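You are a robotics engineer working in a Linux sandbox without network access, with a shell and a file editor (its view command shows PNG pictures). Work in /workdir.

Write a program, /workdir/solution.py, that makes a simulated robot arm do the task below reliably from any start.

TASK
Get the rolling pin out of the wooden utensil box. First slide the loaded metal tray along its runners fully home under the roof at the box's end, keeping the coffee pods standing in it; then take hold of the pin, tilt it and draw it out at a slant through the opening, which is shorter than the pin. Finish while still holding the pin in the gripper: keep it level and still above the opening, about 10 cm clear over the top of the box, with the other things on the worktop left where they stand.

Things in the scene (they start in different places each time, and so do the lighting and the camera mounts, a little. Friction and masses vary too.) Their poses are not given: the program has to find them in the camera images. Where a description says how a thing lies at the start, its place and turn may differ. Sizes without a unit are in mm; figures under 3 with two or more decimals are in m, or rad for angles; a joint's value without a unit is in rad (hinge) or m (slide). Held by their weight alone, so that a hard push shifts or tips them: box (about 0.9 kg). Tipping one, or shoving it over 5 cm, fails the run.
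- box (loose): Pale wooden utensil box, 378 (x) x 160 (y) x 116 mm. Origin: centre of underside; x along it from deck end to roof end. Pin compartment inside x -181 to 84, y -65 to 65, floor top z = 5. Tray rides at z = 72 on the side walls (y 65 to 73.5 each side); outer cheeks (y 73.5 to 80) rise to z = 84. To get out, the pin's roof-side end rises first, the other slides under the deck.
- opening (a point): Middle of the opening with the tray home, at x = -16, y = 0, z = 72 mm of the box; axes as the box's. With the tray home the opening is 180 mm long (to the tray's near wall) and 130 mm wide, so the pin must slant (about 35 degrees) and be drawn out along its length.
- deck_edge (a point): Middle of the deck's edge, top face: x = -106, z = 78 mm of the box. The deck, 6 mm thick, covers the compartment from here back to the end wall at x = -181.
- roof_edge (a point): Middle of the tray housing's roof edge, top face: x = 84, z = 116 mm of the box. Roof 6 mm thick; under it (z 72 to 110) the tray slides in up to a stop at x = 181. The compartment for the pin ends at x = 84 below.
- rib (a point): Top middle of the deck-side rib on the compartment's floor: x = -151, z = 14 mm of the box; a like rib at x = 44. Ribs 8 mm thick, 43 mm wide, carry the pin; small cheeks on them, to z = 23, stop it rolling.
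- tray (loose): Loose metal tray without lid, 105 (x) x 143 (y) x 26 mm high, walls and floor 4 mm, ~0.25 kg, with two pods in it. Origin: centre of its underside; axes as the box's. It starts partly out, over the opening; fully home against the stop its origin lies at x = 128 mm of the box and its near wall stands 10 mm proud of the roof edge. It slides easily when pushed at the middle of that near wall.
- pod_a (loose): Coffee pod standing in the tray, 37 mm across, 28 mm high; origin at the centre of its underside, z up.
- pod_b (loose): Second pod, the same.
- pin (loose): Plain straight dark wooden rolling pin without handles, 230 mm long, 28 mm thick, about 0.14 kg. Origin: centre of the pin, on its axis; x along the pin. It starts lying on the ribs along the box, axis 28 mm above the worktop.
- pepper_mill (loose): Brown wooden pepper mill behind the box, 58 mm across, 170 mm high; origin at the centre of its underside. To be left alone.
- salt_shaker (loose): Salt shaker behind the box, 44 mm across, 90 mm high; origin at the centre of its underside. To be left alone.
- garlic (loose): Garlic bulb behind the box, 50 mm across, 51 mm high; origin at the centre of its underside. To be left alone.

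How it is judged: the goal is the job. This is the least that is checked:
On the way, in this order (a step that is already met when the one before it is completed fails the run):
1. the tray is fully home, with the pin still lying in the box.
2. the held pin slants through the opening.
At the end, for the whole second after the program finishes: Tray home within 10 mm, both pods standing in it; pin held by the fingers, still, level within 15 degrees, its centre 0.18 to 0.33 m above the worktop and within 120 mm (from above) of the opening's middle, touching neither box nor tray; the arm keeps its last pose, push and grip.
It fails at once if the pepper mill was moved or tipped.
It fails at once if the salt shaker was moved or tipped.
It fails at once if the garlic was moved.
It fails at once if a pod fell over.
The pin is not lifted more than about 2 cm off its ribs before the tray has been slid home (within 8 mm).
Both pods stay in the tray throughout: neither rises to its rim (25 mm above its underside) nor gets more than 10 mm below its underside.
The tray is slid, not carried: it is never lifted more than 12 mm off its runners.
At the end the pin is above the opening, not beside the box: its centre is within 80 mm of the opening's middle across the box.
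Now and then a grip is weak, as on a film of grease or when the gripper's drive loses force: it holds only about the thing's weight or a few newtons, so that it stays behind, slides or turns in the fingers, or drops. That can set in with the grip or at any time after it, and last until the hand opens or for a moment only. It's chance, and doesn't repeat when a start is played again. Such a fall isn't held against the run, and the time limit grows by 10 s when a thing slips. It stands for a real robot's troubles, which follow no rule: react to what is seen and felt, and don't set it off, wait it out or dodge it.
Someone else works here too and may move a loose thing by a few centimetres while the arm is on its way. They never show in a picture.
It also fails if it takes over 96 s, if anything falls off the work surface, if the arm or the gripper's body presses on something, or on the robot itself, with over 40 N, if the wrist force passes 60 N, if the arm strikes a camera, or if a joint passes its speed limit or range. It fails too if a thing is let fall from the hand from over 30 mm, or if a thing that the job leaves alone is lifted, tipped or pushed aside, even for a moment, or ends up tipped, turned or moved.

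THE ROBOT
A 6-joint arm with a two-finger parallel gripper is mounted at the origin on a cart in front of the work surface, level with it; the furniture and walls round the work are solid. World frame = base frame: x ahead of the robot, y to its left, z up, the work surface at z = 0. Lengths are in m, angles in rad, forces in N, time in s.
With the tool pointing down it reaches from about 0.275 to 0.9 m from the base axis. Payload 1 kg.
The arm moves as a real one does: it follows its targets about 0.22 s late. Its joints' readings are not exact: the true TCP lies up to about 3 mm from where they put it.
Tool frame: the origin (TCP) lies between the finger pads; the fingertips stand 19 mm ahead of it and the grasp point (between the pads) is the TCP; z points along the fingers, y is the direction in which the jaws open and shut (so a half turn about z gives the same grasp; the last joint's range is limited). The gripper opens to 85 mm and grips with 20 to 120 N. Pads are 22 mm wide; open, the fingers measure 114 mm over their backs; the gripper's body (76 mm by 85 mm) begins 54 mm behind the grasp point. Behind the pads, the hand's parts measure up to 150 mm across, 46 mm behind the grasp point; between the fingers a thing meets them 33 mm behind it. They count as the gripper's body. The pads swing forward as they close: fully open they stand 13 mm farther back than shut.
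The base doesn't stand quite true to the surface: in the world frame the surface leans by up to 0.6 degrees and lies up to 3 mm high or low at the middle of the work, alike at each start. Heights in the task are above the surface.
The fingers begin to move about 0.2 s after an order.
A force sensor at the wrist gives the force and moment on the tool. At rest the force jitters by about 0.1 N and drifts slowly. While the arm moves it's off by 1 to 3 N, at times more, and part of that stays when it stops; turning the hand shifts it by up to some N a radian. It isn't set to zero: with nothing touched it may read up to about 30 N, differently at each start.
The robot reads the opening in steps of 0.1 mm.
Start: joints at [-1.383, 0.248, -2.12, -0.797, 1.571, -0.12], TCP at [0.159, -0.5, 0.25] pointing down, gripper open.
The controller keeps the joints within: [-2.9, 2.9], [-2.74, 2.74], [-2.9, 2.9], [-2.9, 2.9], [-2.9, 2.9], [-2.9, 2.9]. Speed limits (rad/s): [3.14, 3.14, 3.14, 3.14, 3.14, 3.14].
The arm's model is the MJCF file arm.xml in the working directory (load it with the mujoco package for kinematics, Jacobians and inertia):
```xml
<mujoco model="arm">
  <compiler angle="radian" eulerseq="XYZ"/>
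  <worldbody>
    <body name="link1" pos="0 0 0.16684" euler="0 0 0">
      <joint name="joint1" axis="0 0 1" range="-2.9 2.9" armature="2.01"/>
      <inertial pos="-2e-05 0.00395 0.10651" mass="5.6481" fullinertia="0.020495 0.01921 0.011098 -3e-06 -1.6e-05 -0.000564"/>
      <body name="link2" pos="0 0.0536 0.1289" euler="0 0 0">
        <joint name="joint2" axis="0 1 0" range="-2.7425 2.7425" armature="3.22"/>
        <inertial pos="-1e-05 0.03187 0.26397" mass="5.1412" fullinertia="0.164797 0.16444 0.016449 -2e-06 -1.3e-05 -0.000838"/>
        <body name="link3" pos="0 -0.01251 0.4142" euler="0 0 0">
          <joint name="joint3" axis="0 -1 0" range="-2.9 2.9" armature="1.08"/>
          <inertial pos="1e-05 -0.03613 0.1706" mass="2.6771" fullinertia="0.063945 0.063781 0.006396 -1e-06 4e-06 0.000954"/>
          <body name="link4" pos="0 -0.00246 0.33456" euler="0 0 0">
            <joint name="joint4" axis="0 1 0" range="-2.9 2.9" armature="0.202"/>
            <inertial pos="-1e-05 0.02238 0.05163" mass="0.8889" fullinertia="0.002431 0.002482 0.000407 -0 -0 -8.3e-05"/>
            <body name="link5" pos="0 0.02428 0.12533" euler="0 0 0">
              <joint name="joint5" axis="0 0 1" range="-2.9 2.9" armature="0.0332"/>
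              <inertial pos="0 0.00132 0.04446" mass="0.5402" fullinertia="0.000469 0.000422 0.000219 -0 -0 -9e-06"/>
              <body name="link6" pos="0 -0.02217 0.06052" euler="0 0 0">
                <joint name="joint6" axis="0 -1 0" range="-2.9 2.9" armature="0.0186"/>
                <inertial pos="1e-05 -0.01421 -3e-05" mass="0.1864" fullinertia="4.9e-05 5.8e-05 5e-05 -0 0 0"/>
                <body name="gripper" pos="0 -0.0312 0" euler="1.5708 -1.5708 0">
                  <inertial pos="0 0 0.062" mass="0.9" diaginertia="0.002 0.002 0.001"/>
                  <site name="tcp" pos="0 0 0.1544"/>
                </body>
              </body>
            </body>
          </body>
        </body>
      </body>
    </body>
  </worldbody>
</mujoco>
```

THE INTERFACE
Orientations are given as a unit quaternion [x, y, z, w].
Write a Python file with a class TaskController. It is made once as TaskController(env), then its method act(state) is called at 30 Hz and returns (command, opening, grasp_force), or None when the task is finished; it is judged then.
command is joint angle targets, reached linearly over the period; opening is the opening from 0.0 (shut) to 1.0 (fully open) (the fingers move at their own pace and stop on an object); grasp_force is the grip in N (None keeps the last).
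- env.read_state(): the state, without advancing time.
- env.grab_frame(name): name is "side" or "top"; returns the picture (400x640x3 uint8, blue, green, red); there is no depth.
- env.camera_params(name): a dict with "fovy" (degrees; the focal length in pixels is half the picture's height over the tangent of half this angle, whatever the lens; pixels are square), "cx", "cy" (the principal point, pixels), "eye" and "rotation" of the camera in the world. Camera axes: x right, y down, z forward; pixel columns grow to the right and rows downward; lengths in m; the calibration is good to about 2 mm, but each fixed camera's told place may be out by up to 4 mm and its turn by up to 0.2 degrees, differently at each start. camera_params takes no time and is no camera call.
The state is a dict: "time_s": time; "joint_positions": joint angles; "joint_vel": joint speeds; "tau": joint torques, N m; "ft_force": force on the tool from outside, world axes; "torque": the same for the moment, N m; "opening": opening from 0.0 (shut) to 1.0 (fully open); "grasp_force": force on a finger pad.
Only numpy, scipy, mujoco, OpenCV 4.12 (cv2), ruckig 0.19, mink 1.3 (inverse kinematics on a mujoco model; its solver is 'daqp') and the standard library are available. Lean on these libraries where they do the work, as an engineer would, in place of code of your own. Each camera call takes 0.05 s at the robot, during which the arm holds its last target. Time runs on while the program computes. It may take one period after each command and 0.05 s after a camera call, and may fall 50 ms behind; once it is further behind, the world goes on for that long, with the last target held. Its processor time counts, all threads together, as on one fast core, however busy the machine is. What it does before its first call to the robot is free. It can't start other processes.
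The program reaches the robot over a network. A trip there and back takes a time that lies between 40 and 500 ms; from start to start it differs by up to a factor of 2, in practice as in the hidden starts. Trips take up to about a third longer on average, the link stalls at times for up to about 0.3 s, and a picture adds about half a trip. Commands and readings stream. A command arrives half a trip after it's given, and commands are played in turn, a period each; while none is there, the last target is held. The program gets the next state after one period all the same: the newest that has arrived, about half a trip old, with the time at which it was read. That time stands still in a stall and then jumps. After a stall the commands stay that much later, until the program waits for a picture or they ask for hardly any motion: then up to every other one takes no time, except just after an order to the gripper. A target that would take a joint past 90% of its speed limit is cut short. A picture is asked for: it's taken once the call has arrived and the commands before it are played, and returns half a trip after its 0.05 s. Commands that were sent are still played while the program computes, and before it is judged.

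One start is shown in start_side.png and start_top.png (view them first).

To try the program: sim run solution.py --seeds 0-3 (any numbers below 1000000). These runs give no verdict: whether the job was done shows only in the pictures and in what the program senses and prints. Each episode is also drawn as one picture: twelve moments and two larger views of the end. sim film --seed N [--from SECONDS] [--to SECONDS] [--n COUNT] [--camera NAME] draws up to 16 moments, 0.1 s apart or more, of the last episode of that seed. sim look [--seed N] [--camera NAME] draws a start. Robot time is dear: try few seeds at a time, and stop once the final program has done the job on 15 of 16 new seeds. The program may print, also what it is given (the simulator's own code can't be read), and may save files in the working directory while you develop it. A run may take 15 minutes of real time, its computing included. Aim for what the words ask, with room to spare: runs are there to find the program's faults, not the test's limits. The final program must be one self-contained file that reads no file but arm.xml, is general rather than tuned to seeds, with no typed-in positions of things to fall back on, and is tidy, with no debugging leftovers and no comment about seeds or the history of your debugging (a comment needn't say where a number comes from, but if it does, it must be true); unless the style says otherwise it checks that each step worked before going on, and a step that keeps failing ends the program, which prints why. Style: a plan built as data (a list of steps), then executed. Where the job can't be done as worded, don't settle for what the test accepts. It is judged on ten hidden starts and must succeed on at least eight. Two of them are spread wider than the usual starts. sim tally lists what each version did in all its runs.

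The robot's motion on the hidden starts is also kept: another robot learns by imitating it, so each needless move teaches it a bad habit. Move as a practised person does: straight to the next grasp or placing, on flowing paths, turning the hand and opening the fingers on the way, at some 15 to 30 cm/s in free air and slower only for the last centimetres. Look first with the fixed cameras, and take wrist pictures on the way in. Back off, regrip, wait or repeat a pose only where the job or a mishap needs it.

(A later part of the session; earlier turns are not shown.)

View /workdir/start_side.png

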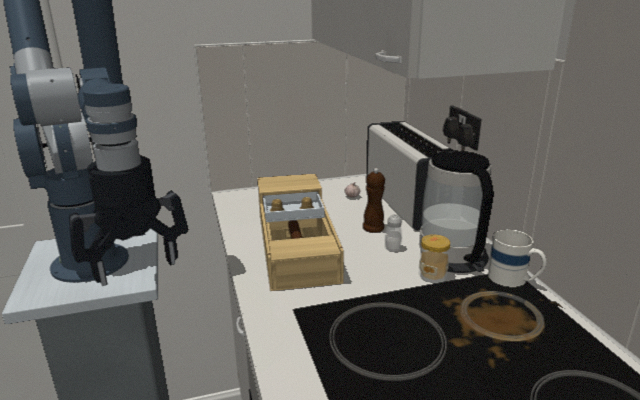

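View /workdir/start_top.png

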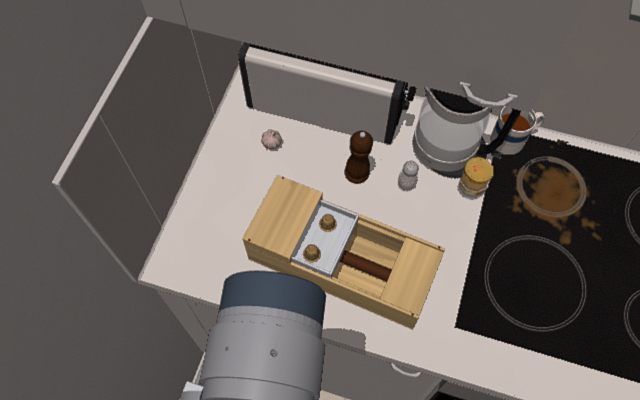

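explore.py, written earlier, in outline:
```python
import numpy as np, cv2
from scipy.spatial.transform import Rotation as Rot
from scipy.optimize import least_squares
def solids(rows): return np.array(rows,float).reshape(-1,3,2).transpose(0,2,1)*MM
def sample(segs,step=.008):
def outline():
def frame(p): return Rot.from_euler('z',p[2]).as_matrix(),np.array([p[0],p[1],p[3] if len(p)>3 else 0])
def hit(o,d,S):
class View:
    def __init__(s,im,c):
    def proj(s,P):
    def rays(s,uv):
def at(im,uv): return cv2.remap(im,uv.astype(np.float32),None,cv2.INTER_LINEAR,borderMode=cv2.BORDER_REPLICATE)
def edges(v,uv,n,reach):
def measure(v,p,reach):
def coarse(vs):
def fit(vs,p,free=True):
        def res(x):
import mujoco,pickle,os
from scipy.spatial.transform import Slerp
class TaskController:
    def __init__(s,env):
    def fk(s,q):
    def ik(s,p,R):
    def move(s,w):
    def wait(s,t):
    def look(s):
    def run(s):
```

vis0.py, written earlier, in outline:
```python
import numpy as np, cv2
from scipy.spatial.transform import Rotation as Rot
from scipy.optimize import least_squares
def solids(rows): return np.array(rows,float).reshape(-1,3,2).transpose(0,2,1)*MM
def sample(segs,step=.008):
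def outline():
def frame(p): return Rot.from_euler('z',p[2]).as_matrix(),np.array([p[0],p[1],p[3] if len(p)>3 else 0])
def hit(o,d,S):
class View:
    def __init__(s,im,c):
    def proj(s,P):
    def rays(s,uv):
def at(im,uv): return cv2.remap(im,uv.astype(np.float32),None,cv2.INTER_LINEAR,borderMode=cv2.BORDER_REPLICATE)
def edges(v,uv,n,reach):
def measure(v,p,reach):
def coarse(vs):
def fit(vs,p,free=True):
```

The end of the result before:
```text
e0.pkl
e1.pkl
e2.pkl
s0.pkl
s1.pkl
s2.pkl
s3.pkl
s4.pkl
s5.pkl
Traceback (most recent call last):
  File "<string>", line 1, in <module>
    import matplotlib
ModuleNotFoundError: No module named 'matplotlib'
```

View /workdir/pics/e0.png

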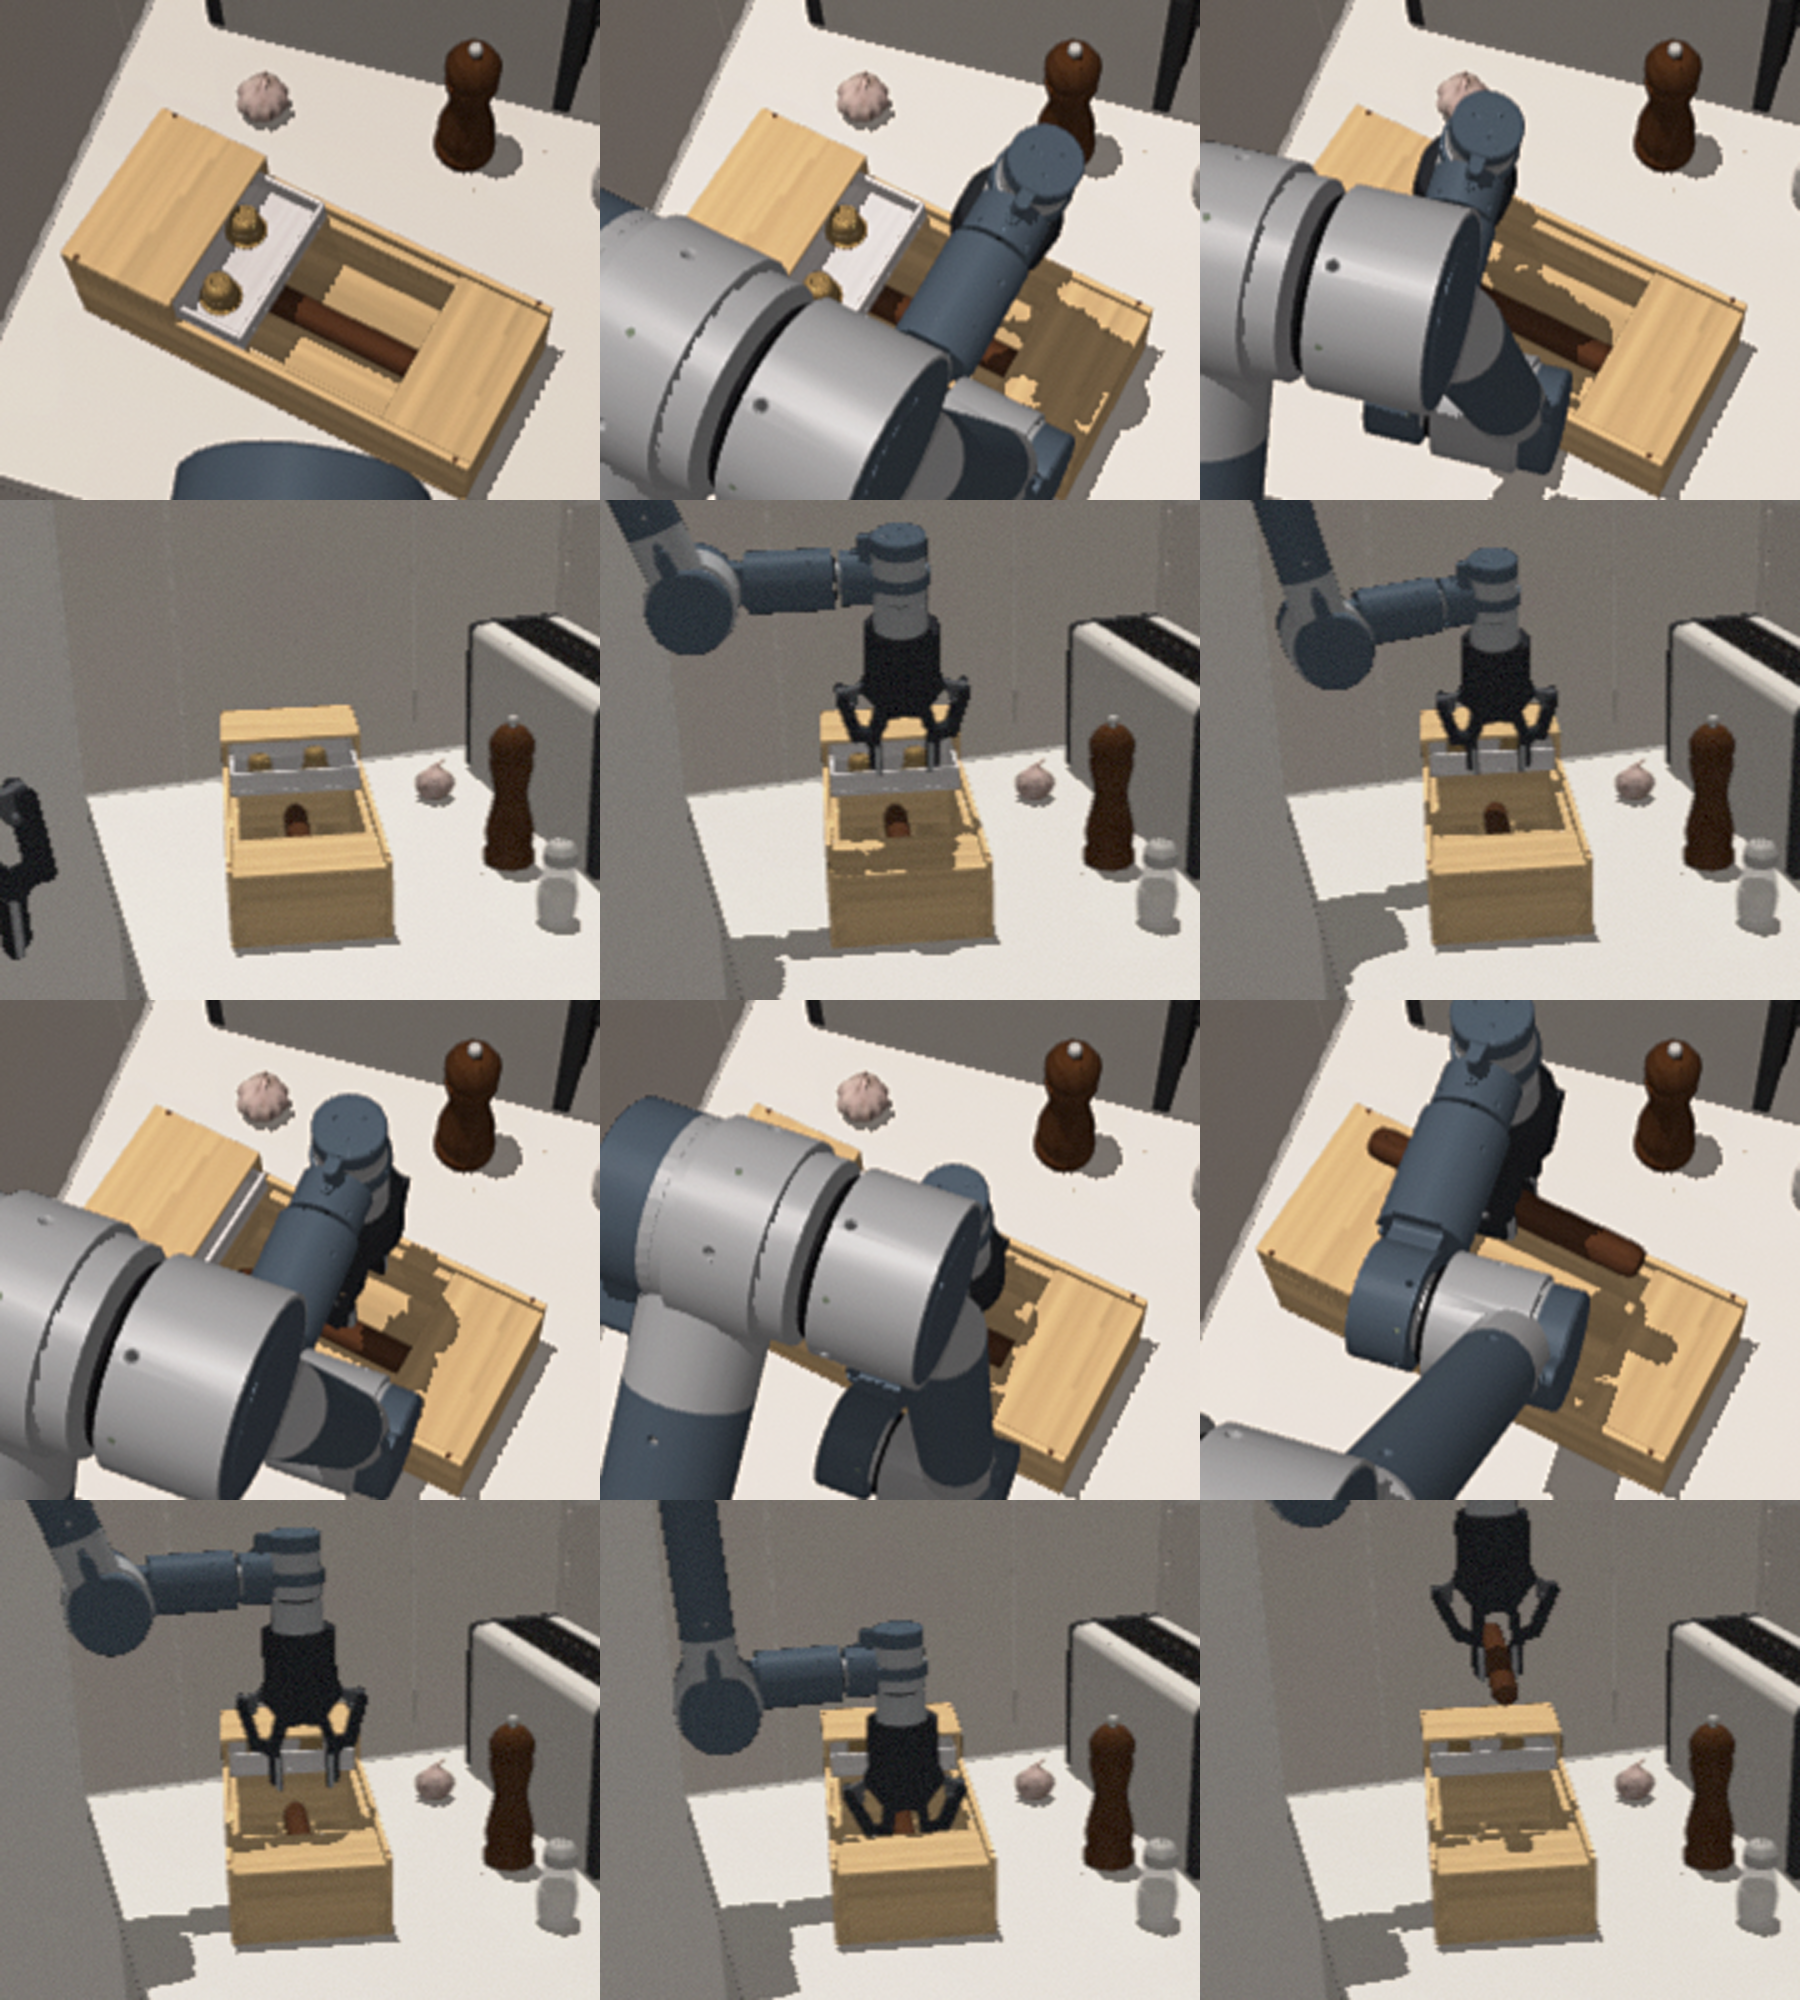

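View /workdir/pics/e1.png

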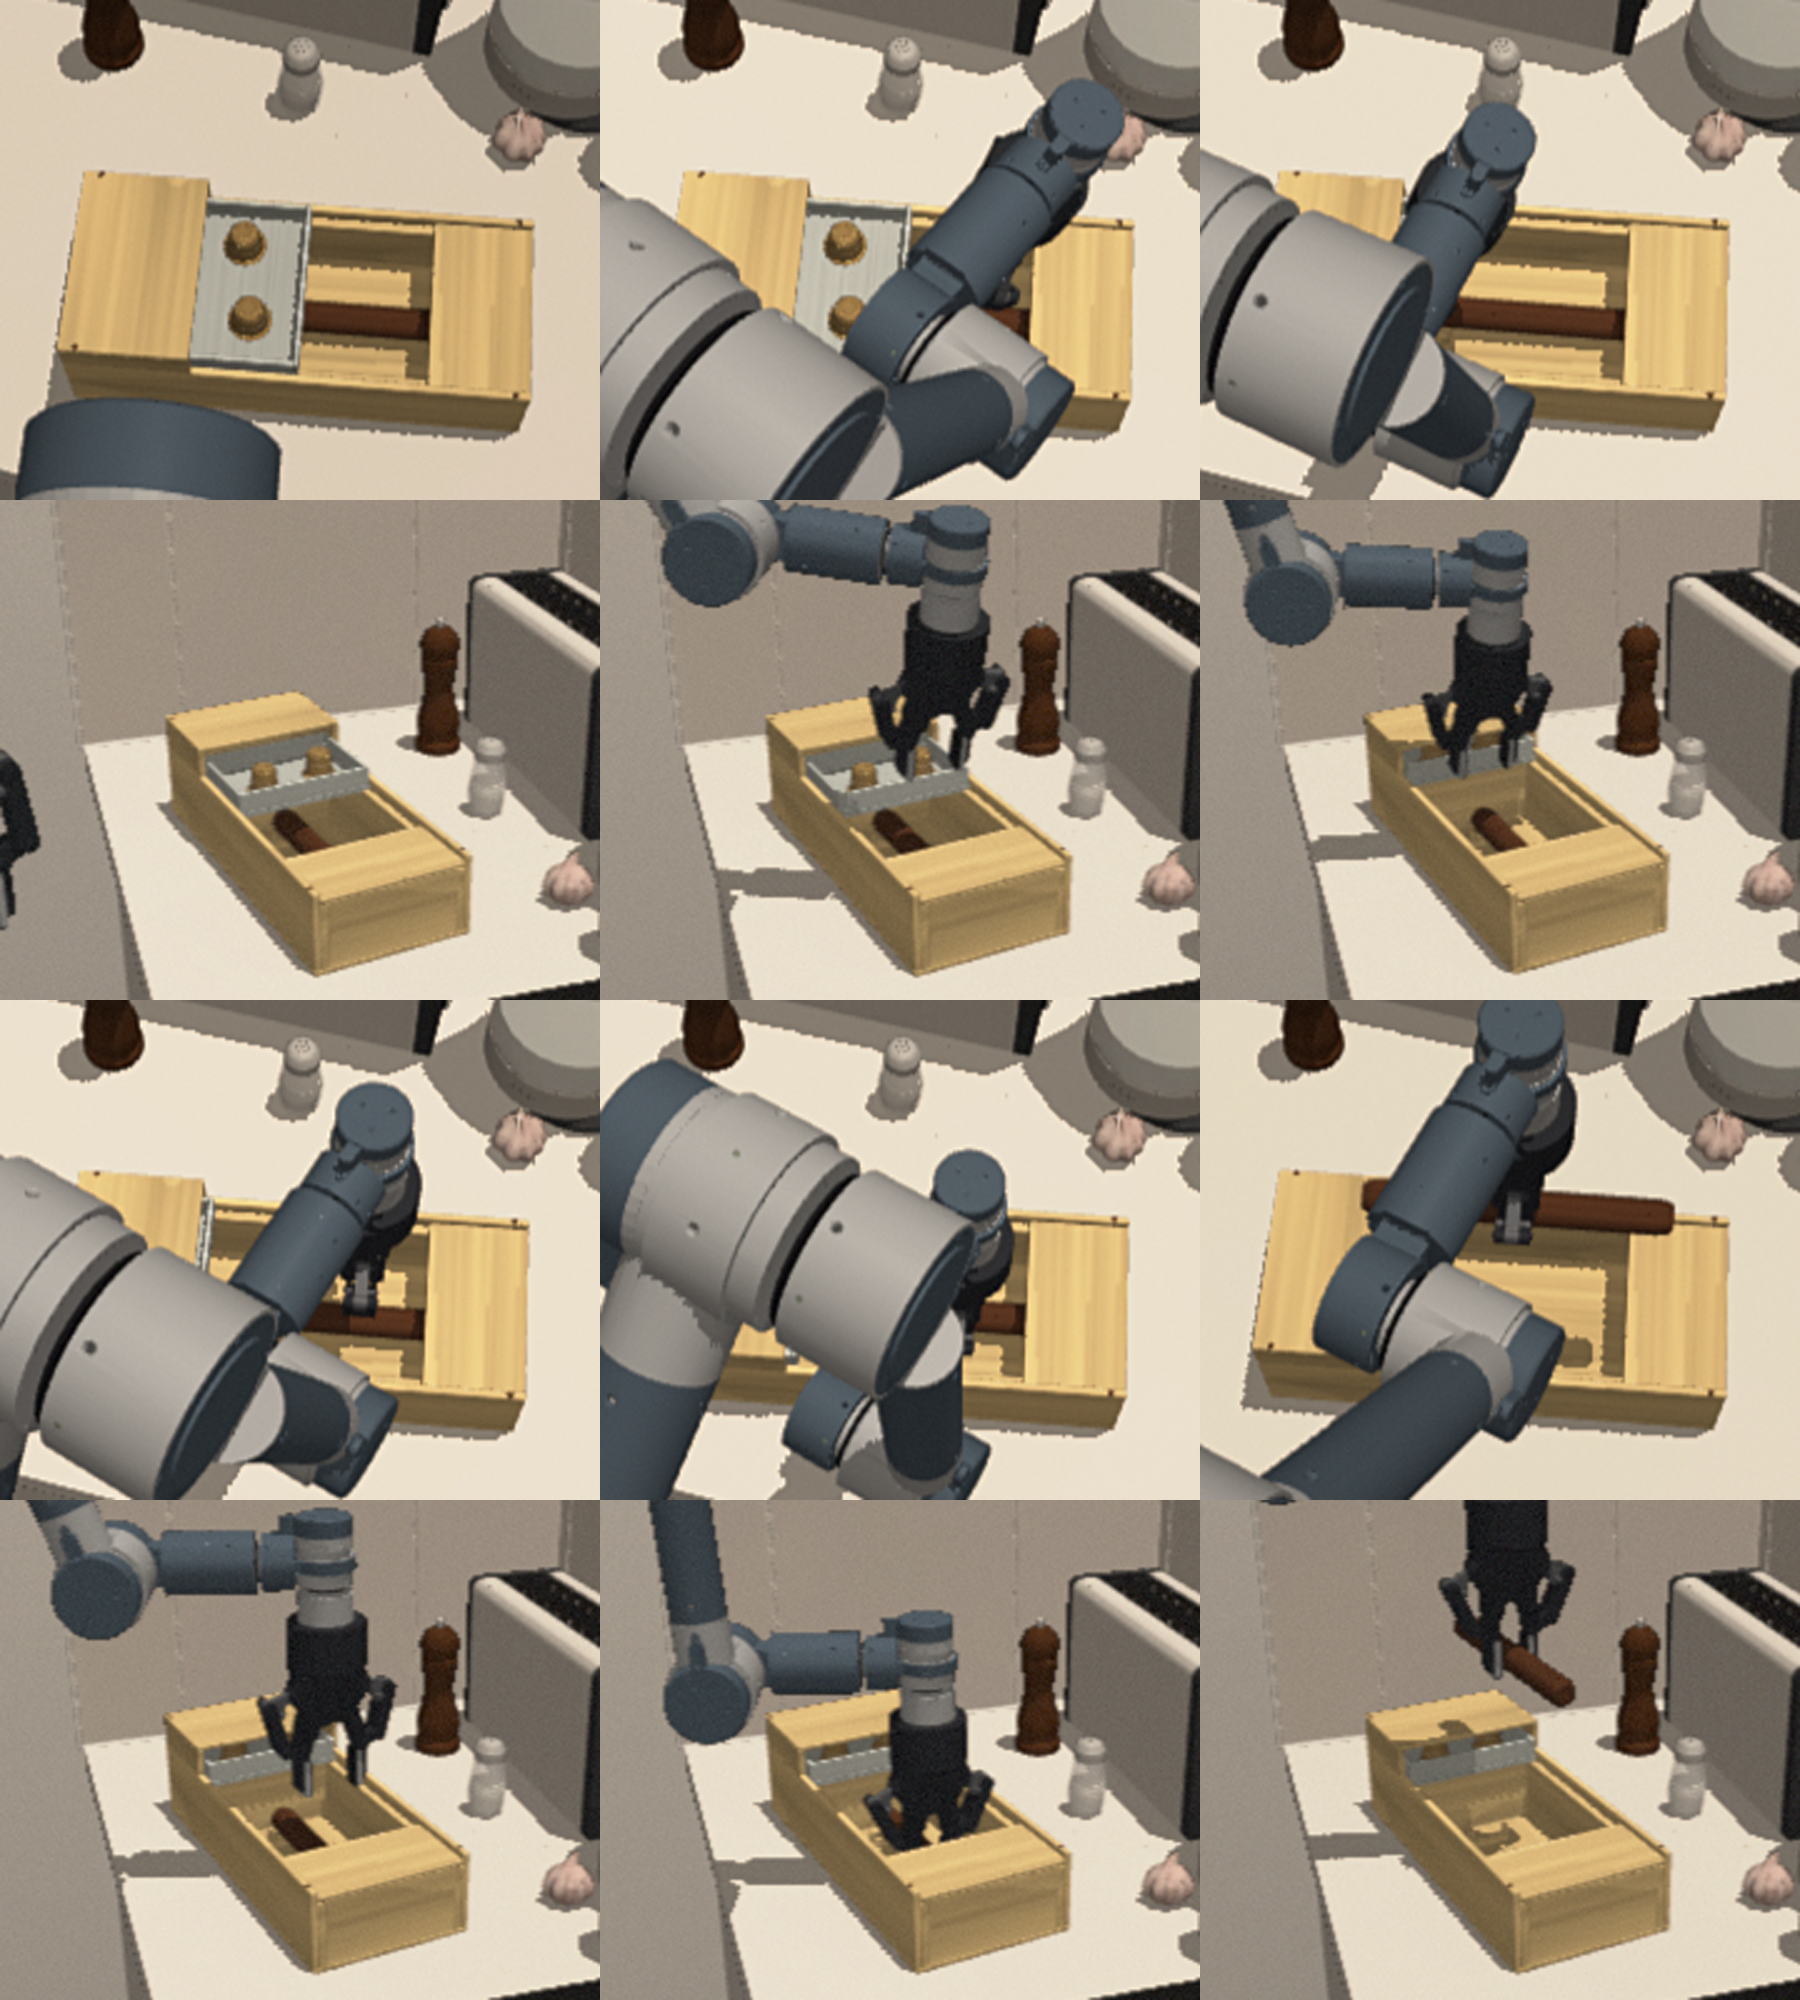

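```bash
cd /workdir; cat > lg.py <<'E'
import pickle,sys
from explore import *
np.set_printoptions(suppress=True,linewidth=200,precision=1)
class E:
    def read_state(s):return {'joint_positions':np.zeros(6)}
c=TaskController(E())
for k in (0,1):
    shots,log,x=pickle.load(open(f'data/e{k}.pkl','rb'));R,o=frame(x[:4]);f0=log[0][0]['ft_force'];t0=log[0][0]['torque']
    print([round(d['st']['time_s'],2) for d in shots])
    for st,q,op in log[::5 if k==0 else 8]:
        print('%.2f'%st['time_s'],(c.fk(q)[0]-o)@R*1e3,(c.fk(st['joint_positions'])[0]-o)@R*1e3,(st['ft_force']-f0)@R,(st['torque']-t0)@R*100,op,'%.1f %.1f'%(st['opening']*85,st['grasp_force']))
E
python3 lg.py
```

```text
[0.67, 4.82, 8.75, 11.11, 15.12, 19.52]
0.00 [-637.1  244.1  248.3] [-637.1  244.1  248.3] [0. 0. 0.] [0. 0. 0.] 0.54 85.0 0.0
0.92 [-634.   242.6  248. ] [-637.1  244.1  248.3] [-0. -0.  0.] [-0.4 -0.1 -0.1] 0.54 85.0 0.0
1.09 [-607.6  229.3  245.4] [-637.1  244.1  248.3] [0. 0. 0.] [ 0.3 -0.6  1.1] 0.54 85.0 0.0
1.26 [-566.5  208.7  241.3] [-636.9  244.2  248.3] [-0.3  0.1  0.1] [-0.2  3.9  0.2] 0.54 77.4 0.0
1.43 [-524.9  187.9  237.2] [-627.9  240.7  246.8] [-1.2  0.4 -1.4] [3.9 6.4 0.7] 0.54 53.8 0.0
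1.59 [-483.3  167.1  233.1] [-600.2  226.6  243.9] [0.6 1.1 0.7] [2.  5.  0.1] 0.54 46.0 0.0
1.76 [-441.8  146.2  228.9] [-562.4  207.1  240.5] [ 0.7  0.7 -1.2] [-0.3  3.9 -0.8] 0.54 46.0 0.0
1.92 [-400.2  125.4  224.8] [-523.8  187.5  236.8] [ 0.1 -1.3  0.7] [ 0.5  2.4 -1.2] 0.54 46.0 0.0
2.09 [-358.7  104.6  220.7] [-480.6  165.7  232.7] [ 0.3 -0.1 -0. ] [-0.3  4.6 -0.9] 0.54 46.0 0.0
2.25 [-317.1   83.8  216.6] [-441.3  145.9  228.8] [-0.  -0.9  1.4] [-1.6  6.  -0.3] 0.54 46.0 0.0
2.42 [-275.6   62.9  212.5] [-400.   125.2  224.9] [ 0.5 -0.4 -0.2] [-0.3  7.  -0.4] 0.54 46.0 0.0
2.59 [-234.    42.1  208.3] [-356.9  103.   222.5] [-0.8  1.1  0.3] [ 0.   7.6 -0.2] 0.54 46.0 0.0
2.76 [-192.5   21.3  204.2] [-315.1   83.1  217.7] [ 2.2 -1.4 -1.4] [-0.8  9.5  1.3] 0.54 46.0 0.0
2.92 [-153.3    4.3  197.6] [-273.4   63.4  212.6] [-0.1 -2.1 -0. ] [-1.9  9.5 -0.9] 0.54 46.0 0.0
3.08 [-122.2    0.   183. ] [-234.3   43.7  208.7] [ 2.2 -0.9  1.3] [-0.3 11.  -0.4] 0.54 46.0 0.0
3.25 [-93.7   0.  165.6] [-193.3   23.2  204.4] [-0.4 -0.7  0.8] [-2.8 13.  -1.2] 0.54 46.0 0.0
3.42 [-68.5   0.  150.2] [-153.8    7.9  196. ] [-0.   0.3  1.4] [-3.4 12.1 -0.8] 0.54 46.0 0.0
3.59 [-60.2  -0.  145.1] [-122.2    1.8  182.3] [0.4 0.3 0.1] [-0.4 16.4  0.1] 0.54 46.0 0.0
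3.76 [-60.   0. 145.] [-93.4  -0.4 166.2] [-0.  -1.   0.8] [ 0.8 18.3 -0. ] 0.54 46.0 0.0
3.92 [-60.   0. 145.] [-71.8  -0.2 152.8] [ 0.7  0.2 -0.8] [ 1.3 18.9 -1.1] 0.54 46.0 0.0
4.88 [-60.   0. 145.] [-60.  -0. 145.] [-0.1 -0.3  0.1] [-0.8 23.8 -0.8] 0.54 46.0 0.0
5.05 [-59.5   0.  140.1] [-60.  -0. 145.] [-0.1 -0.2  0.1] [-0.1 23.1 -0.5] 0.54 46.0 0.0
5.22 [-57.7  -0.  123.1] [-60.  -0. 145.] [-0.2 -0.3  0.1] [-1.  23.8 -1.3] 0.54 46.0 0.0
5.38 [-54.6  -0.  105. ] [-59.9  -0.3 144.3] [ 0.1 -0.2  0.4] [-0.7 22.7 -0.2] 0.54 46.0 0.0
5.54 [-45.1  -0.   98.2] [-59.1  -0.5 136.9] [ 0.1 -0.2  1.4] [-0.7 22.4 -0.6] 0.54 46.0 0.0
5.71 [-31.8  -0.   98. ] [-57.3  -0.2 120.4] [-1.2 -1.   1. ] [-0.1 23.1 -1.2] 0.54 46.0 0.0
5.88 [-18.5   0.   98. ] [-52.7   0.4 104.5] [-1.1 -0.7  0.8] [-1.7 25.  -1.2] 0.54 46.0 0.0
6.05 [-5.2 -0.  98. ] [-42.6   2.   98.5] [-0.1  0.  -0. ] [ 1.6 24.   0.5] 0.54 46.0 0.0
6.20 [ 8.2  0.  98. ] [-31.1   0.6  98.3] [-0.3 -0.2  0.6] [-1.7 23.5 -0.5] 0.54 46.0 0.0
6.38 [21.5  0.  98. ] [-16.5   0.2  98.2] [-0.4 -0.3  0.2] [-1.  23.1 -1.5] 0.54 46.0 0.0
6.55 [34.8 -0.  98. ] [-3.3  0.  98.1] [-1.2  0.6 -0.2] [-0.6 23.1 -0.5] 0.54 46.0 0.0
6.72 [45.4 -0.  98. ] [ 9.5 -0.2 98. ] [-1.4 -1.3  1.4] [-0.9 36.7 -1.5] 0.54 46.0 0.4
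6.88 [51.2 -0.  98. ] [23.  -0.1 98. ] [-0.8 -0.9  1.8] [-1.4 35.7 -0.6] 0.54 46.0 0.4
7.05 [56.2 -0.  98. ] [35.8 -0.1 98. ] [-1.4 -0.4  1.3] [ 0.4 35.6 -0.8] 0.54 46.0 0.4
7.22 [60.1  0.  98. ] [45.2 -0.1 98. ] [-0.3  0.   0.6] [ 1.8 35.4 -0.2] 0.54 46.0 0.4
7.38 [61.  0. 98.] [51.1 -0.1 98.1] [-0.8 -0.6  0.5] [-0.1 36.9 -0.5] 0.54 46.0 0.4
7.54 [61. -0. 98.] [55.  -0.2 98. ] [-5.3  2.6  4.3] [57.  99.7 16.9] 0.54 46.0 2.7
7.72 [61. -0. 98.] [58.3 -0.8 98.1] [-4.2 -0.   1.6] [ 8.7 98.3 -1. ] 0.54 46.0 2.2
7.88 [61. -0. 98.] [59.7 -0.7 98.1] [-3.7 -0.9  0.9] [-5.8 95.6 -3.5] 0.54 46.0 2.0
8.82 [61. -0. 98.] [61.  -0.2 98.1] [-3.8 -1.9  0.5] [-29.3  90.9  -9.7] 0.54 46.0 1.8
8.99 [55.1 -0.  99.4] [61.1 -0.2 98.1] [-3.7 -1.9  0.7] [-31.5  91.3  -8.7] 0.54 46.0 1.8
9.16 [ 34.2   0.  104.3] [61.1 -0.2 98.1] [-3.7 -2.   0.7] [-30.9  89.3  -8.9] 0.54 46.0 1.8
9.32 [  9.9   0.  110.1] [61.  -0.2 98. ] [-3.6 -2.5  1.7] [-42.6  80.6 -12.7] 0.54 46.0 1.8
9.45 [-14.4  -0.  115.9] [57.4  1.9 98. ] [1.1 0.1 0.4] [ 2.8 16.  -0. ] 0.54 46.0 0.0
9.66 [-38.2   0.  121.5] [ 32.3   0.3 104.9] [-0.7 -1.5  0.9] [-0.9 16.5  0.1] 0.54 46.0 0.0
9.82 [-51.8   0.  124.7] [ 12.9  -0.1 109.6] [ 0.3 -0.6 -0.7] [ 0.1 10.3  0.3] 0.54 46.0 0.0
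9.98 [-53.  -0. 125.] [ -9.4  -0.2 114.8] [ 0.9  1.6 -0.8] [-0.5  7.   1. ] 0.54 46.0 0.0
10.16 [-53.  -0. 125.] [-33.   -0.3 120.6] [ 1.   0.6 -1.2] [1.1 1.9 1.3] 0.54 46.0 0.0
10.32 [-53.  -0. 125.] [-47.1  -0.2 123.9] [-0.3 -0.8  0. ] [ 0.1 -1.2  2.5] 0.54 46.0 0.0
11.28 [-53.   -0.  123.5] [-53.   0. 125.] [ 0.1 -0.1  0. ] [-0.4 -5.   0.7] 0.54 46.0 0.0
11.44 [-53.   -0.  110.8] [-53.   0. 125.] [ 0.1 -0.2 -0. ] [-0.3 -5.1  1.7] 0.54 46.0 0.0
11.60 [-53.   0.  91.] [-53.   0. 125.] [ 0.1 -0.2  0. ] [ 0.8 -6.4  1.8] 0.54 46.0 0.0
11.76 [-53.   0.  73.] [-52.9  -0.3 122.8] [-0.4 -0.7  1. ] [-0.9 -5.   0.2] 0.54 46.0 0.0
11.93 [-53.   -0.   62.1] [-53.   -0.2 108.9] [-0.9 -1.5  0.6] [-0.3 -6.   0.4] 0.54 46.0 0.0
12.11 [-53.   -0.   53.8] [-53.    0.1  88.2] [-0.3 -0.6 -0.1] [-0.7 -5.3  0.6] 0.54 46.0 0.0
12.27 [-53.   -0.   45.4] [-53.1   0.7  72.6] [ 0.5  0.2 -0.4] [ 0.7 -5.5  1.1] 0.54 46.0 0.0
12.43 [-53.    0.   37.2] [-53.2   1.3  61.6] [0.2 0.2 0.3] [-1.9 -5.5  0.5] 0.54 46.0 0.0
12.60 [-53.   -0.   31.7] [-53.1   0.6  53.1] [ 0.8 -0.4  0.6] [-0.4 -5.5  0.6] 0.54 46.0 0.0
12.77 [-53.  -0.  31.] [-53.    0.2  44.8] [-0.   0.2  0.3] [-0.1 -5.4  1.3] 0.54 46.0 0.0
12.94 [-53.  -0.  31.] [-53.    0.1  36.6] [-0.3 -0.4 -0. ] [-0.1 -3.1  0.4] 0.54 46.0 0.0
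13.11 [-53.  -0.  31.] [-53.    0.1  32.4] [ 0.3 -0.4 -0. ] [-0.1 -5.6  0.3] 0.54 46.0 0.0
13.27 [-53.  -0.  31.] [-53.   -0.1  31.5] [ 0.1 -0.1  0. ] [-0.6 -4.9  0.5] 0 46.0 0.0
13.43 [-53.  -0.  31.] [-53.   -0.1  31.2] [-0.  -0.1  0.3] [ 0.1 -5.3  0.5] 0 46.0 0.0
13.61 [-53.  -0.  31.] [-53.   -0.1  31.1] [ 0.  -0.2  0.1] [-0.3 -5.   1.2] 0 42.4 0.0
13.78 [-53.  -0.  31.] [-52.8   0.2  30.9] [0.3 1.  1. ] [ 26.4 -13.   10.5] 0 26.2 58.9
13.93 [-53.  -0.  31.] [-52.9   0.3  30.8] [0.1 1.3 0.8] [29.8 -8.   9.3] 0 26.2 58.9
14.10 [-53.  -0.  31.] [-52.9   0.3  30.8] [0.3 1.5 0.8] [33.4 -8.6 10. ] 0 26.2 58.9
14.28 [-53.  -0.  31.] [-52.9   0.3  30.8] [0.3 1.3 0.7] [31.1 -9.3  8.7] 0 26.2 58.9
15.22 [-53.   -0.   31.1] [-52.9   0.3  30.8] [0.5 1.4 0.6] [ 30.7 -14.1   8.1] 0 26.2 58.9
15.39 [-52.8  -0.   33.5] [-52.9   0.3  30.8] [0.5 1.4 0.7] [ 32.4 -14.    9. ] 0 26.2 58.9
15.56 [-52.4  -0.   39.7] [-52.9   0.3  30.8] [0.4 1.4 0.7] [ 31.2 -12.3   9. ] 0 26.2 58.9
15.72 [-52.2  -0.   47. ] [-53.    0.3  30.8] [1.1 1.5 1. ] [ 36.9 -22.8  10. ] 0 26.2 58.9
15.89 [-52.2  -0.   54.6] [-53.1  -1.3  34. ] [ 0.2 -0.5 -1.7] [ 8.2 -2.2 -3.9] 0 26.2 58.9
16.06 [-51.8  -0.   61.4] [-52.5  -1.   40.6] [-0.2 -1.  -1.2] [ 2.2 -0.   1. ] 0 26.2 59.0
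16.23 [-50.6  -0.   66.9] [-52.4  -0.5  47.9] [-0.1 -0.8 -1.7] [-0.1  6.3  0.4] 0 26.2 59.0
16.39 [-48.1  -0.   72.3] [-52.6  -0.6  55.3] [-1.2  0.4 -1. ] [ 1.4 14.2  0.8] 0 26.2 59.0
16.54 [-43.4  -0.   77.3] [-52.3  -0.6  61.2] [ 0.1  0.2 -1.4] [ 0.5 20.3 -0.2] 0 26.2 59.0
16.73 [-36.5  -0.   83.1] [-51.2  -0.6  67. ] [ 0.9 -0.1 -1.4] [-1.6 29.2 -1.1] 0 26.2 59.0
16.88 [-26.8   0.   91.5] [-49.   -0.5  71.6] [-0.2 -1.2 -0.9] [ 0.  35.8 -1.3] 0 26.2 59.0
17.06 [-13.5   0.  100.7] [-44.5  -0.5  76.8] [-1.1 -0.9 -0.6] [ 1.3 43.2 -1.8] 0 26.2 59.0
17.23 [  3.5  -0.  113.2] [-37.9  -0.4  82.7] [-0.5 -0.7 -1.7] [-0.1 53.7 -2.2] 0 26.2 59.0
17.39 [ 16.7  -0.  134.8] [-28.6  -0.5  90.5] [-0.2 -0.3 -1.5] [-0.2 63.1 -1.3] 0 26.2 59.0
17.56 [ 16.8  -0.  165.5] [-17.8  -0.9  99.3] [ 0.1  0.2 -3. ] [-0.1 76.1 -3.9] 0 26.2 59.0
17.73 [  5.3   0.  193.8] [ -1.3   1.1 111.2] [-0.6  1.1 -1.6] [ 2.1 73.7 -3.1] 0 26.2 59.0
17.88 [ -8.8  -0.  219.8] [ 11.7   1.3 131. ] [ 1.2 -1.  -1.7] [-0.6 69.4 -3.6] 0 26.2 59.0
18.05 [-15.6  -0.  232.3] [ 14.2   1.  158.6] [-0.2  0.5 -0.7] [-0.5 54.5 -1. ] 0 26.2 59.0
18.23 [-16.  -0. 233.] [  5.7   1.1 187.6] [-2.   0.3 -1.3] [-1.2 35.8  0. ] 0 26.2 59.0
18.39 [-16.  -0. 233.] [ -5.4   1.4 213.1] [ 1.1 -0.5  1. ] [-1.1 14.5 -0.2] 0 26.2 59.0
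18.55 [-16.  -0. 233.] [-12.    2.  227.2] [0.1 0.5 0. ] [-0.6  1.5  1. ] 0 26.2 59.0
[0.96, 5.27, 9.59, 12.38, 16.78, 21.57]
0.00 [-394.1  419.2  248.4] [-394.1  419.2  248.4] [0. 0. 0.] [0. 0. 0.] 0.54 85.0 0.0
1.27 [-385.3  404.1  246.6] [-394.1  419.2  248.4] [0.  0.  0.1] [-0.1  1.1  0.3] 0.54 85.0 0.0
1.57 [-349.7  342.9  239.6] [-394.1  419.2  248.4] [ 0.   0.  -0.1] [-0.4  0.8  0. ] 0.54 85.0 0.0
1.83 [-312.3  278.7  232.2] [-387.4  408.7  246.9] [0.1 0.7 1.9] [4.9 5.4 1.1] 0.54 50.1 0.0
2.09 [-274.9  214.5  224.8] [-360.5  361.2  241.6] [-0.  -0.7 -0.4] [ 0.8  4.1 -0.9] 0.54 46.0 0.0
2.36 [-237.5  150.3  217.3] [-325.8  299.7  235.1] [0.4 0.1 0.8] [0.1 4.4 0. ] 0.54 46.0 0.0
2.62 [-200.1   86.1  209.9] [-288.5  235.9  229.6] [ 0.5 -0.5  1.9] [ 0.7  8.6 -0.8] 0.54 46.0 0.0
2.90 [-162.6   23.   202.2] [-248.7  170.7  220.7] [0.6 0.7 0.2] [-1.1  8.6  0.4] 0.54 46.0 0.0
3.16 [-120.     0.   181.7] [-212.8  108.8  213.4] [-1.  -0.9  0.1] [-1.1 11.8 -0.2] 0.54 46.0 0.0
3.42 [-75.4  -0.  154.4] [-175.5   45.4  205.7] [-0.  -2.4  0.6] [-3.4 13.5 -0.3] 0.54 46.0 0.0
3.69 [-60.  -0. 145.] [-134.5    6.7  190. ] [-0.5  0.3 -0.9] [-7.2 17.4 -0.2] 0.54 46.0 0.0
3.96 [-60.  -0. 145.] [-90.2   0.6 163.4] [ 0.4  0.9 -2.6] [-1.5 19.6  2.2] 0.54 46.0 0.0
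5.40 [-59.9  -0.  144.4] [-60.  -0. 145.] [-0.2  0.1 -0.1] [-0.6 22.8  1. ] 0.54 46.0 0.0
5.67 [-57.7  -0.  123.1] [-60.  -0. 145.] [-0.1  0.  -0. ] [-0.3 22.2  0.2] 0.54 46.0 0.0
5.92 [-49.8  -0.   99.3] [-60.1  -0.1 144.7] [ 0.1  0.3 -0.2] [-0.3 22.8  0. ] 0.54 46.0 0.0
6.20 [-29.2  -0.   98. ] [-58.4  -0.3 129.2] [0.8 0.3 0.5] [ 0.6 21.6  1.3] 0.54 46.0 0.0
6.47 [-7.8 -0.  98. ] [-52.    0.4 104. ] [-0.4  0.  -1. ] [-0.3 24.8  0.9] 0.54 46.0 0.0
6.73 [13.5  0.  98. ] [-34.5  -0.3  98.9] [-1.4  0.5  0.7] [-0.1 23.2  0.6] 0.54 46.0 0.0
7.01 [34.8 -0.  98. ] [-14.1  -0.4  97.7] [-1.3  0.5  1. ] [ 1.8 38.8  1.1] 0.54 46.0 0.6
7.28 [49.1  0.  98. ] [ 7.3  0.3 97. ] [-2.2 -0.  -0.2] [-0.6 40.2  1.9] 0.54 46.0 0.5
7.52 [57.1  0.  98. ] [26.7  0.3 97.4] [-0.9  0.3 -0.5] [-0.7 40.4  0.9] 0.54 46.0 0.4
7.78 [61. -0. 98.] [43.8  0.  97.9] [-1.1  0.1 -0.1] [-1.2 39.7  0.4] 0.54 46.0 0.3
8.07 [61. -0. 98.] [54.5 -0.1 98.2] [-0.3  0.6 -0.5] [-1.3 40.9  0.9] 0.54 46.0 0.4
8.32 [61. -0. 98.] [58.4 -0.1 98.3] [-3.7  0.3 -1.7] [-4.3 99.7  2.2] 0.54 46.0 1.8
9.81 [59.2 -0.  98.4] [61.  -0.1 98.2] [-3.8  1.3  0.5] [24.1 90.8  9.1] 0.54 46.0 1.8
10.07 [ 29.4   0.  105.5] [61.  -0.1 98.2] [-3.7  1.6  0.9] [27.6 87.9 12.2] 0.54 46.0 1.8
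10.32 [ -9.5   0.  114.7] [61.  -0.1 98.2] [-3.8  1.7  1.2] [30.3 85.7 13.3] 0.54 46.0 1.8
10.60 [-45.7  -0.  123.3] [ 42.3   0.3 101.7] [-0.1 -1.8 -0.3] [-1.5 17.9  0.4] 0.54 46.0 0.0
10.87 [-53.   0. 125.] [  4.   -0.2 111.3] [0.6 1.7 0.4] [-1.6 11.9  0.4] 0.54 46.0 0.0
11.14 [-53.   0. 125.] [-33.9   0.9 119.4] [ 0.1 -0.1 -0.7] [0.4 6.1 0.9] 0.54 46.0 0.0
12.58 [-53.    0.  122.1] [-53.   0. 125.] [ 0.  -0.1 -0.1] [-0.2 -0.3  0.7] 0.54 46.0 0.0
12.85 [-53.   0.  95.] [-53.   0. 125.] [ 0.1 -0.1  0.1] [-0.1 -0.4  1.1] 0.54 46.0 0.0
13.12 [-53.   -0.   67.8] [-53.6  -1.2 125.7] [0.7 0.  1.2] [0.3 0.  0.2] 0.54 46.0 0.0
13.38 [-53.   -0.   53.8] [-53.9  -1.9 104.6] [ 0.9  0.2 -0.7] [0.6 0.3 1.3] 0.54 46.0 0.0
13.65 [-53.   -0.   40.4] [-53.6  -1.2  75.7] [-0.2 -0.7 -0.7] [-0.3  0.6  1.3] 0.54 46.0 0.0
13.91 [-53.    0.   31.3] [-53.    0.   58.6] [-0.2 -0.2 -0.1] [-1.5 -0.3  1.5] 0.54 46.0 0.0
14.18 [-53.  -0.  31.] [-52.8   0.5  44.4] [-0.5 -1.2  1.1] [-0.3  0.4  0.2] 0.54 46.0 0.0
14.45 [-53.  -0.  31.] [-52.9   0.2  33.7] [ 0.7  0.5 -0.4] [-0.3  0.1  1.7] 0 46.0 0.0
14.71 [-53.  -0.  31.] [-53.   -0.1  31.4] [ 0.2 -0.1  0.1] [-1.2  0.5  0.1] 0 46.0 0.0
14.98 [-53.  -0.  31.] [-53.   -0.1  31.1] [ 0.2 -0.1  0.2] [-0.4  1.3  1.1] 0 46.0 0.0
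15.26 [-53.  -0.  31.] [-53.5   0.5  31. ] [0.1 2.3 1.6] [42.1  0.   8.9] 0 26.2 58.9
15.50 [-53.  -0.  31.] [-53.5   0.5  31. ] [-0.1  2.3  1.7] [43.7 -0.   8.7] 0 26.2 58.9
16.97 [-53.   -0.   31.5] [-53.5   0.5  31. ] [0.2 3.  3.2] [53.7 -4.2  7.5] 0 26.2 59.0
17.24 [-52.4  -0.   39.7] [-53.5   0.5  31. ] [0.2 2.9 3.1] [54.8 -3.5  7.5] 0 26.2 59.0
17.50 [-52.2   0.   51.6] [-53.6   0.5  31. ] [0.5 3.  3.2] [54.6 -7.2  8.7] 0 26.2 59.0
17.77 [-51.6   0.   62.6] [-52.1   0.4  36.5] [-0.1  0.5 -1.3] [-0.7  3.1  1. ] 0 26.2 58.9
18.03 [-48.7  -0.   71.2] [-52.2   0.   48.1] [ 0.7 -0.2 -1.3] [0.1 9.8 1.4] 0 26.2 58.9
18.29 [-41.    0.   79.3] [-52.1   0.2  59. ] [ 0.2 -0.3 -1.5] [-0.5 17.9  1.2] 0 26.2 58.9
18.57 [-26.8   0.   91.5] [-50.    0.5  68.2] [-0.6  1.  -0.8] [-0.1 27.7  0. ] 0 26.2 58.9
18.83 [ -3.7  -0.  107.6] [-43.9   0.7  76.2] [ 0.2  0.1 -0.8] [-1.3 38.8  1.1] 0 26.2 58.9
19.10 [ 17.8  -0.  140.6] [-31.9   0.9  86.6] [-0.1  0.1 -1.8] [-0.7 49.4 -0.1] 0 26.2 59.0
19.36 [  8.2  -0.  188.4] [-14.7   1.5 100.7] [-1.3  0.2 -2.3] [ 1.9 63.3  2.8] 0 26.2 59.0
19.63 [-12.8  -0.  227.1] [ 10.1  -0.3 129.1] [-0.6  0.8 -1.8] [ 1.4 60.1  2.4] 0 26.2 59.0
19.91 [-16.  -0. 233.] [ 11.1   0.7 174.2] [ 0.3 -0.3 -1. ] [-1.2 40.5  0.6] 0 26.2 59.0
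20.18 [-16.  -0. 233.] [ -6.1   0.6 215.3] [ 0.9 -0.   1. ] [-0.6 13.7  0.5] 0 26.2 59.0
```

```bash
cd /workdir; cat > st.py <<'E'
import pickle
from vis0 import *
np.set_printoptions(suppress=True,linewidth=200,precision=2)
out=[]
for i in range(6):
    d=pickle.load(open(f'data/s{i}.pkl','rb'));vs=[View(*d[n]) for n in('top','side')];p=coarse(vs);p[2]%=np.pi;x,_,_=fit(vs,p);R,o=frame(x[:4])
    for v,px in zip(vs,(-60,40)):
        f=lambda P:(at(v.im,v.proj(np.array([[P]])*MM@R.T+o))[0,0],at(v.red,v.proj(np.array([[P]])*MM@R.T+o))[0],at(v.wood,v.proj(np.array([[P]])*MM@R.T+o))[0])
        print(i,np.percentile(v.im.mean(2),[.2,2]),*f((px,0,35)),*f((px,35,35)),*f((-150,0,78)))
    v=vs[1];c=v.proj(o+R@[.04,0,.04]).astype(int)-[25,25];im=cv2.resize(d['side'][0][c[1]:c[1]+50,c[0]:c[0]+50],None,fx=10,fy=10,interpolation=cv2.INTER_NEAREST)
    for xx in(52,62,72):
        a=np.linspace(0,np.pi,9)
        for q in v.proj(np.c_[a*0+xx,14*np.cos(a),28+14*np.sin(a)]*MM@R.T+o):cv2.circle(im,tuple(((q-c+.5)*10).astype(int).tolist()),1,(0,255,0),-1)
    out.append(im)
cv2.imwrite('pics/c.png',np.vstack([np.hstack(out[:3]),np.hstack(out[3:])]))
E
python3 st.py
```

View /workdir/pics/c.png

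```text
0 [12.67 20.33] [32.56 52.08 86.77] [0.42] [0.37] [128.95 181.96 220.96] [0.14] [0.29] [118.37 166.1  203.48] [0.14] [0.28]
0 [15.33 22.67] [19.23 27.27 43.24] [0.37] [0.24] [ 70.    96.19 115.81] [0.14] [0.26] [132.2  185.6  221.29] [0.14] [0.28]
1 [12.   20.67] [ 43.45  65.95 112.47] [0.44] [0.35] [116.16 162.81 201.25] [0.15] [0.3] [120.22 168.93 209.22] [0.15] [0.3]
1 [14.67 22.33] [22.36 32.55 51.09] [0.38] [0.31] [ 63.53  86.16 104.47] [0.14] [0.26] [135.64 191.7  227.08] [0.13] [0.29]
2 [ 4.67 18.33] [25.73 44.5  77.33] [0.43] [0.37] [106.13 163.63 197.01] [0.11] [0.31] [120.77 184.28 221.42] [0.1] [0.31]
2 [14.33 21.  ] [13.37 26.22 46.14] [0.43] [0.36] [ 76.97 112.38 134.94] [0.11] [0.29] [131.38 198.58 230.21] [0.08] [0.31]
3 [ 7. 21.] [35.66 58.09 99.91] [0.44] [0.38] [130.05 187.05 225.03] [0.12] [0.29] [142.56 205.12 237.56] [0.08] [0.3]
3 [16.33 24.33] [19.88 26.4  46.  ] [0.41] [0.23] [ 87.91 122.59 145.69] [0.13] [0.28] [159.23 222.24 244.29] [0.06] [0.28]
4 [11. 20.] [ 43.99  69.14 118.12] [0.46] [0.36] [136.88 203.22 223.  ] [0.04] [0.33] [150.27 222.82 224.  ] [-0.04] [0.33]
4 [16.33 23.  ] [43.43 49.45 65.37] [0.19] [0.09] [ 73.11 101.62 119.05] [0.11] [0.24] [136.84 198.09 218.81] [0.05] [0.3]
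5 [ 8.   19.33] [ 35.5   60.19 102.77] [0.43] [0.4] [118.31 107.47  96.76] [-0.17] [-0.16] [134.28 196.38 220.  ] [0.03] [0.3]
5 [10.33 20.  ] [19.61 31.09 52.17] [0.37] [0.33] [51.98 76.25 97.52] [0.16] [0.28] [143.72 210.84 239.3 ] [0.05] [0.29]
```

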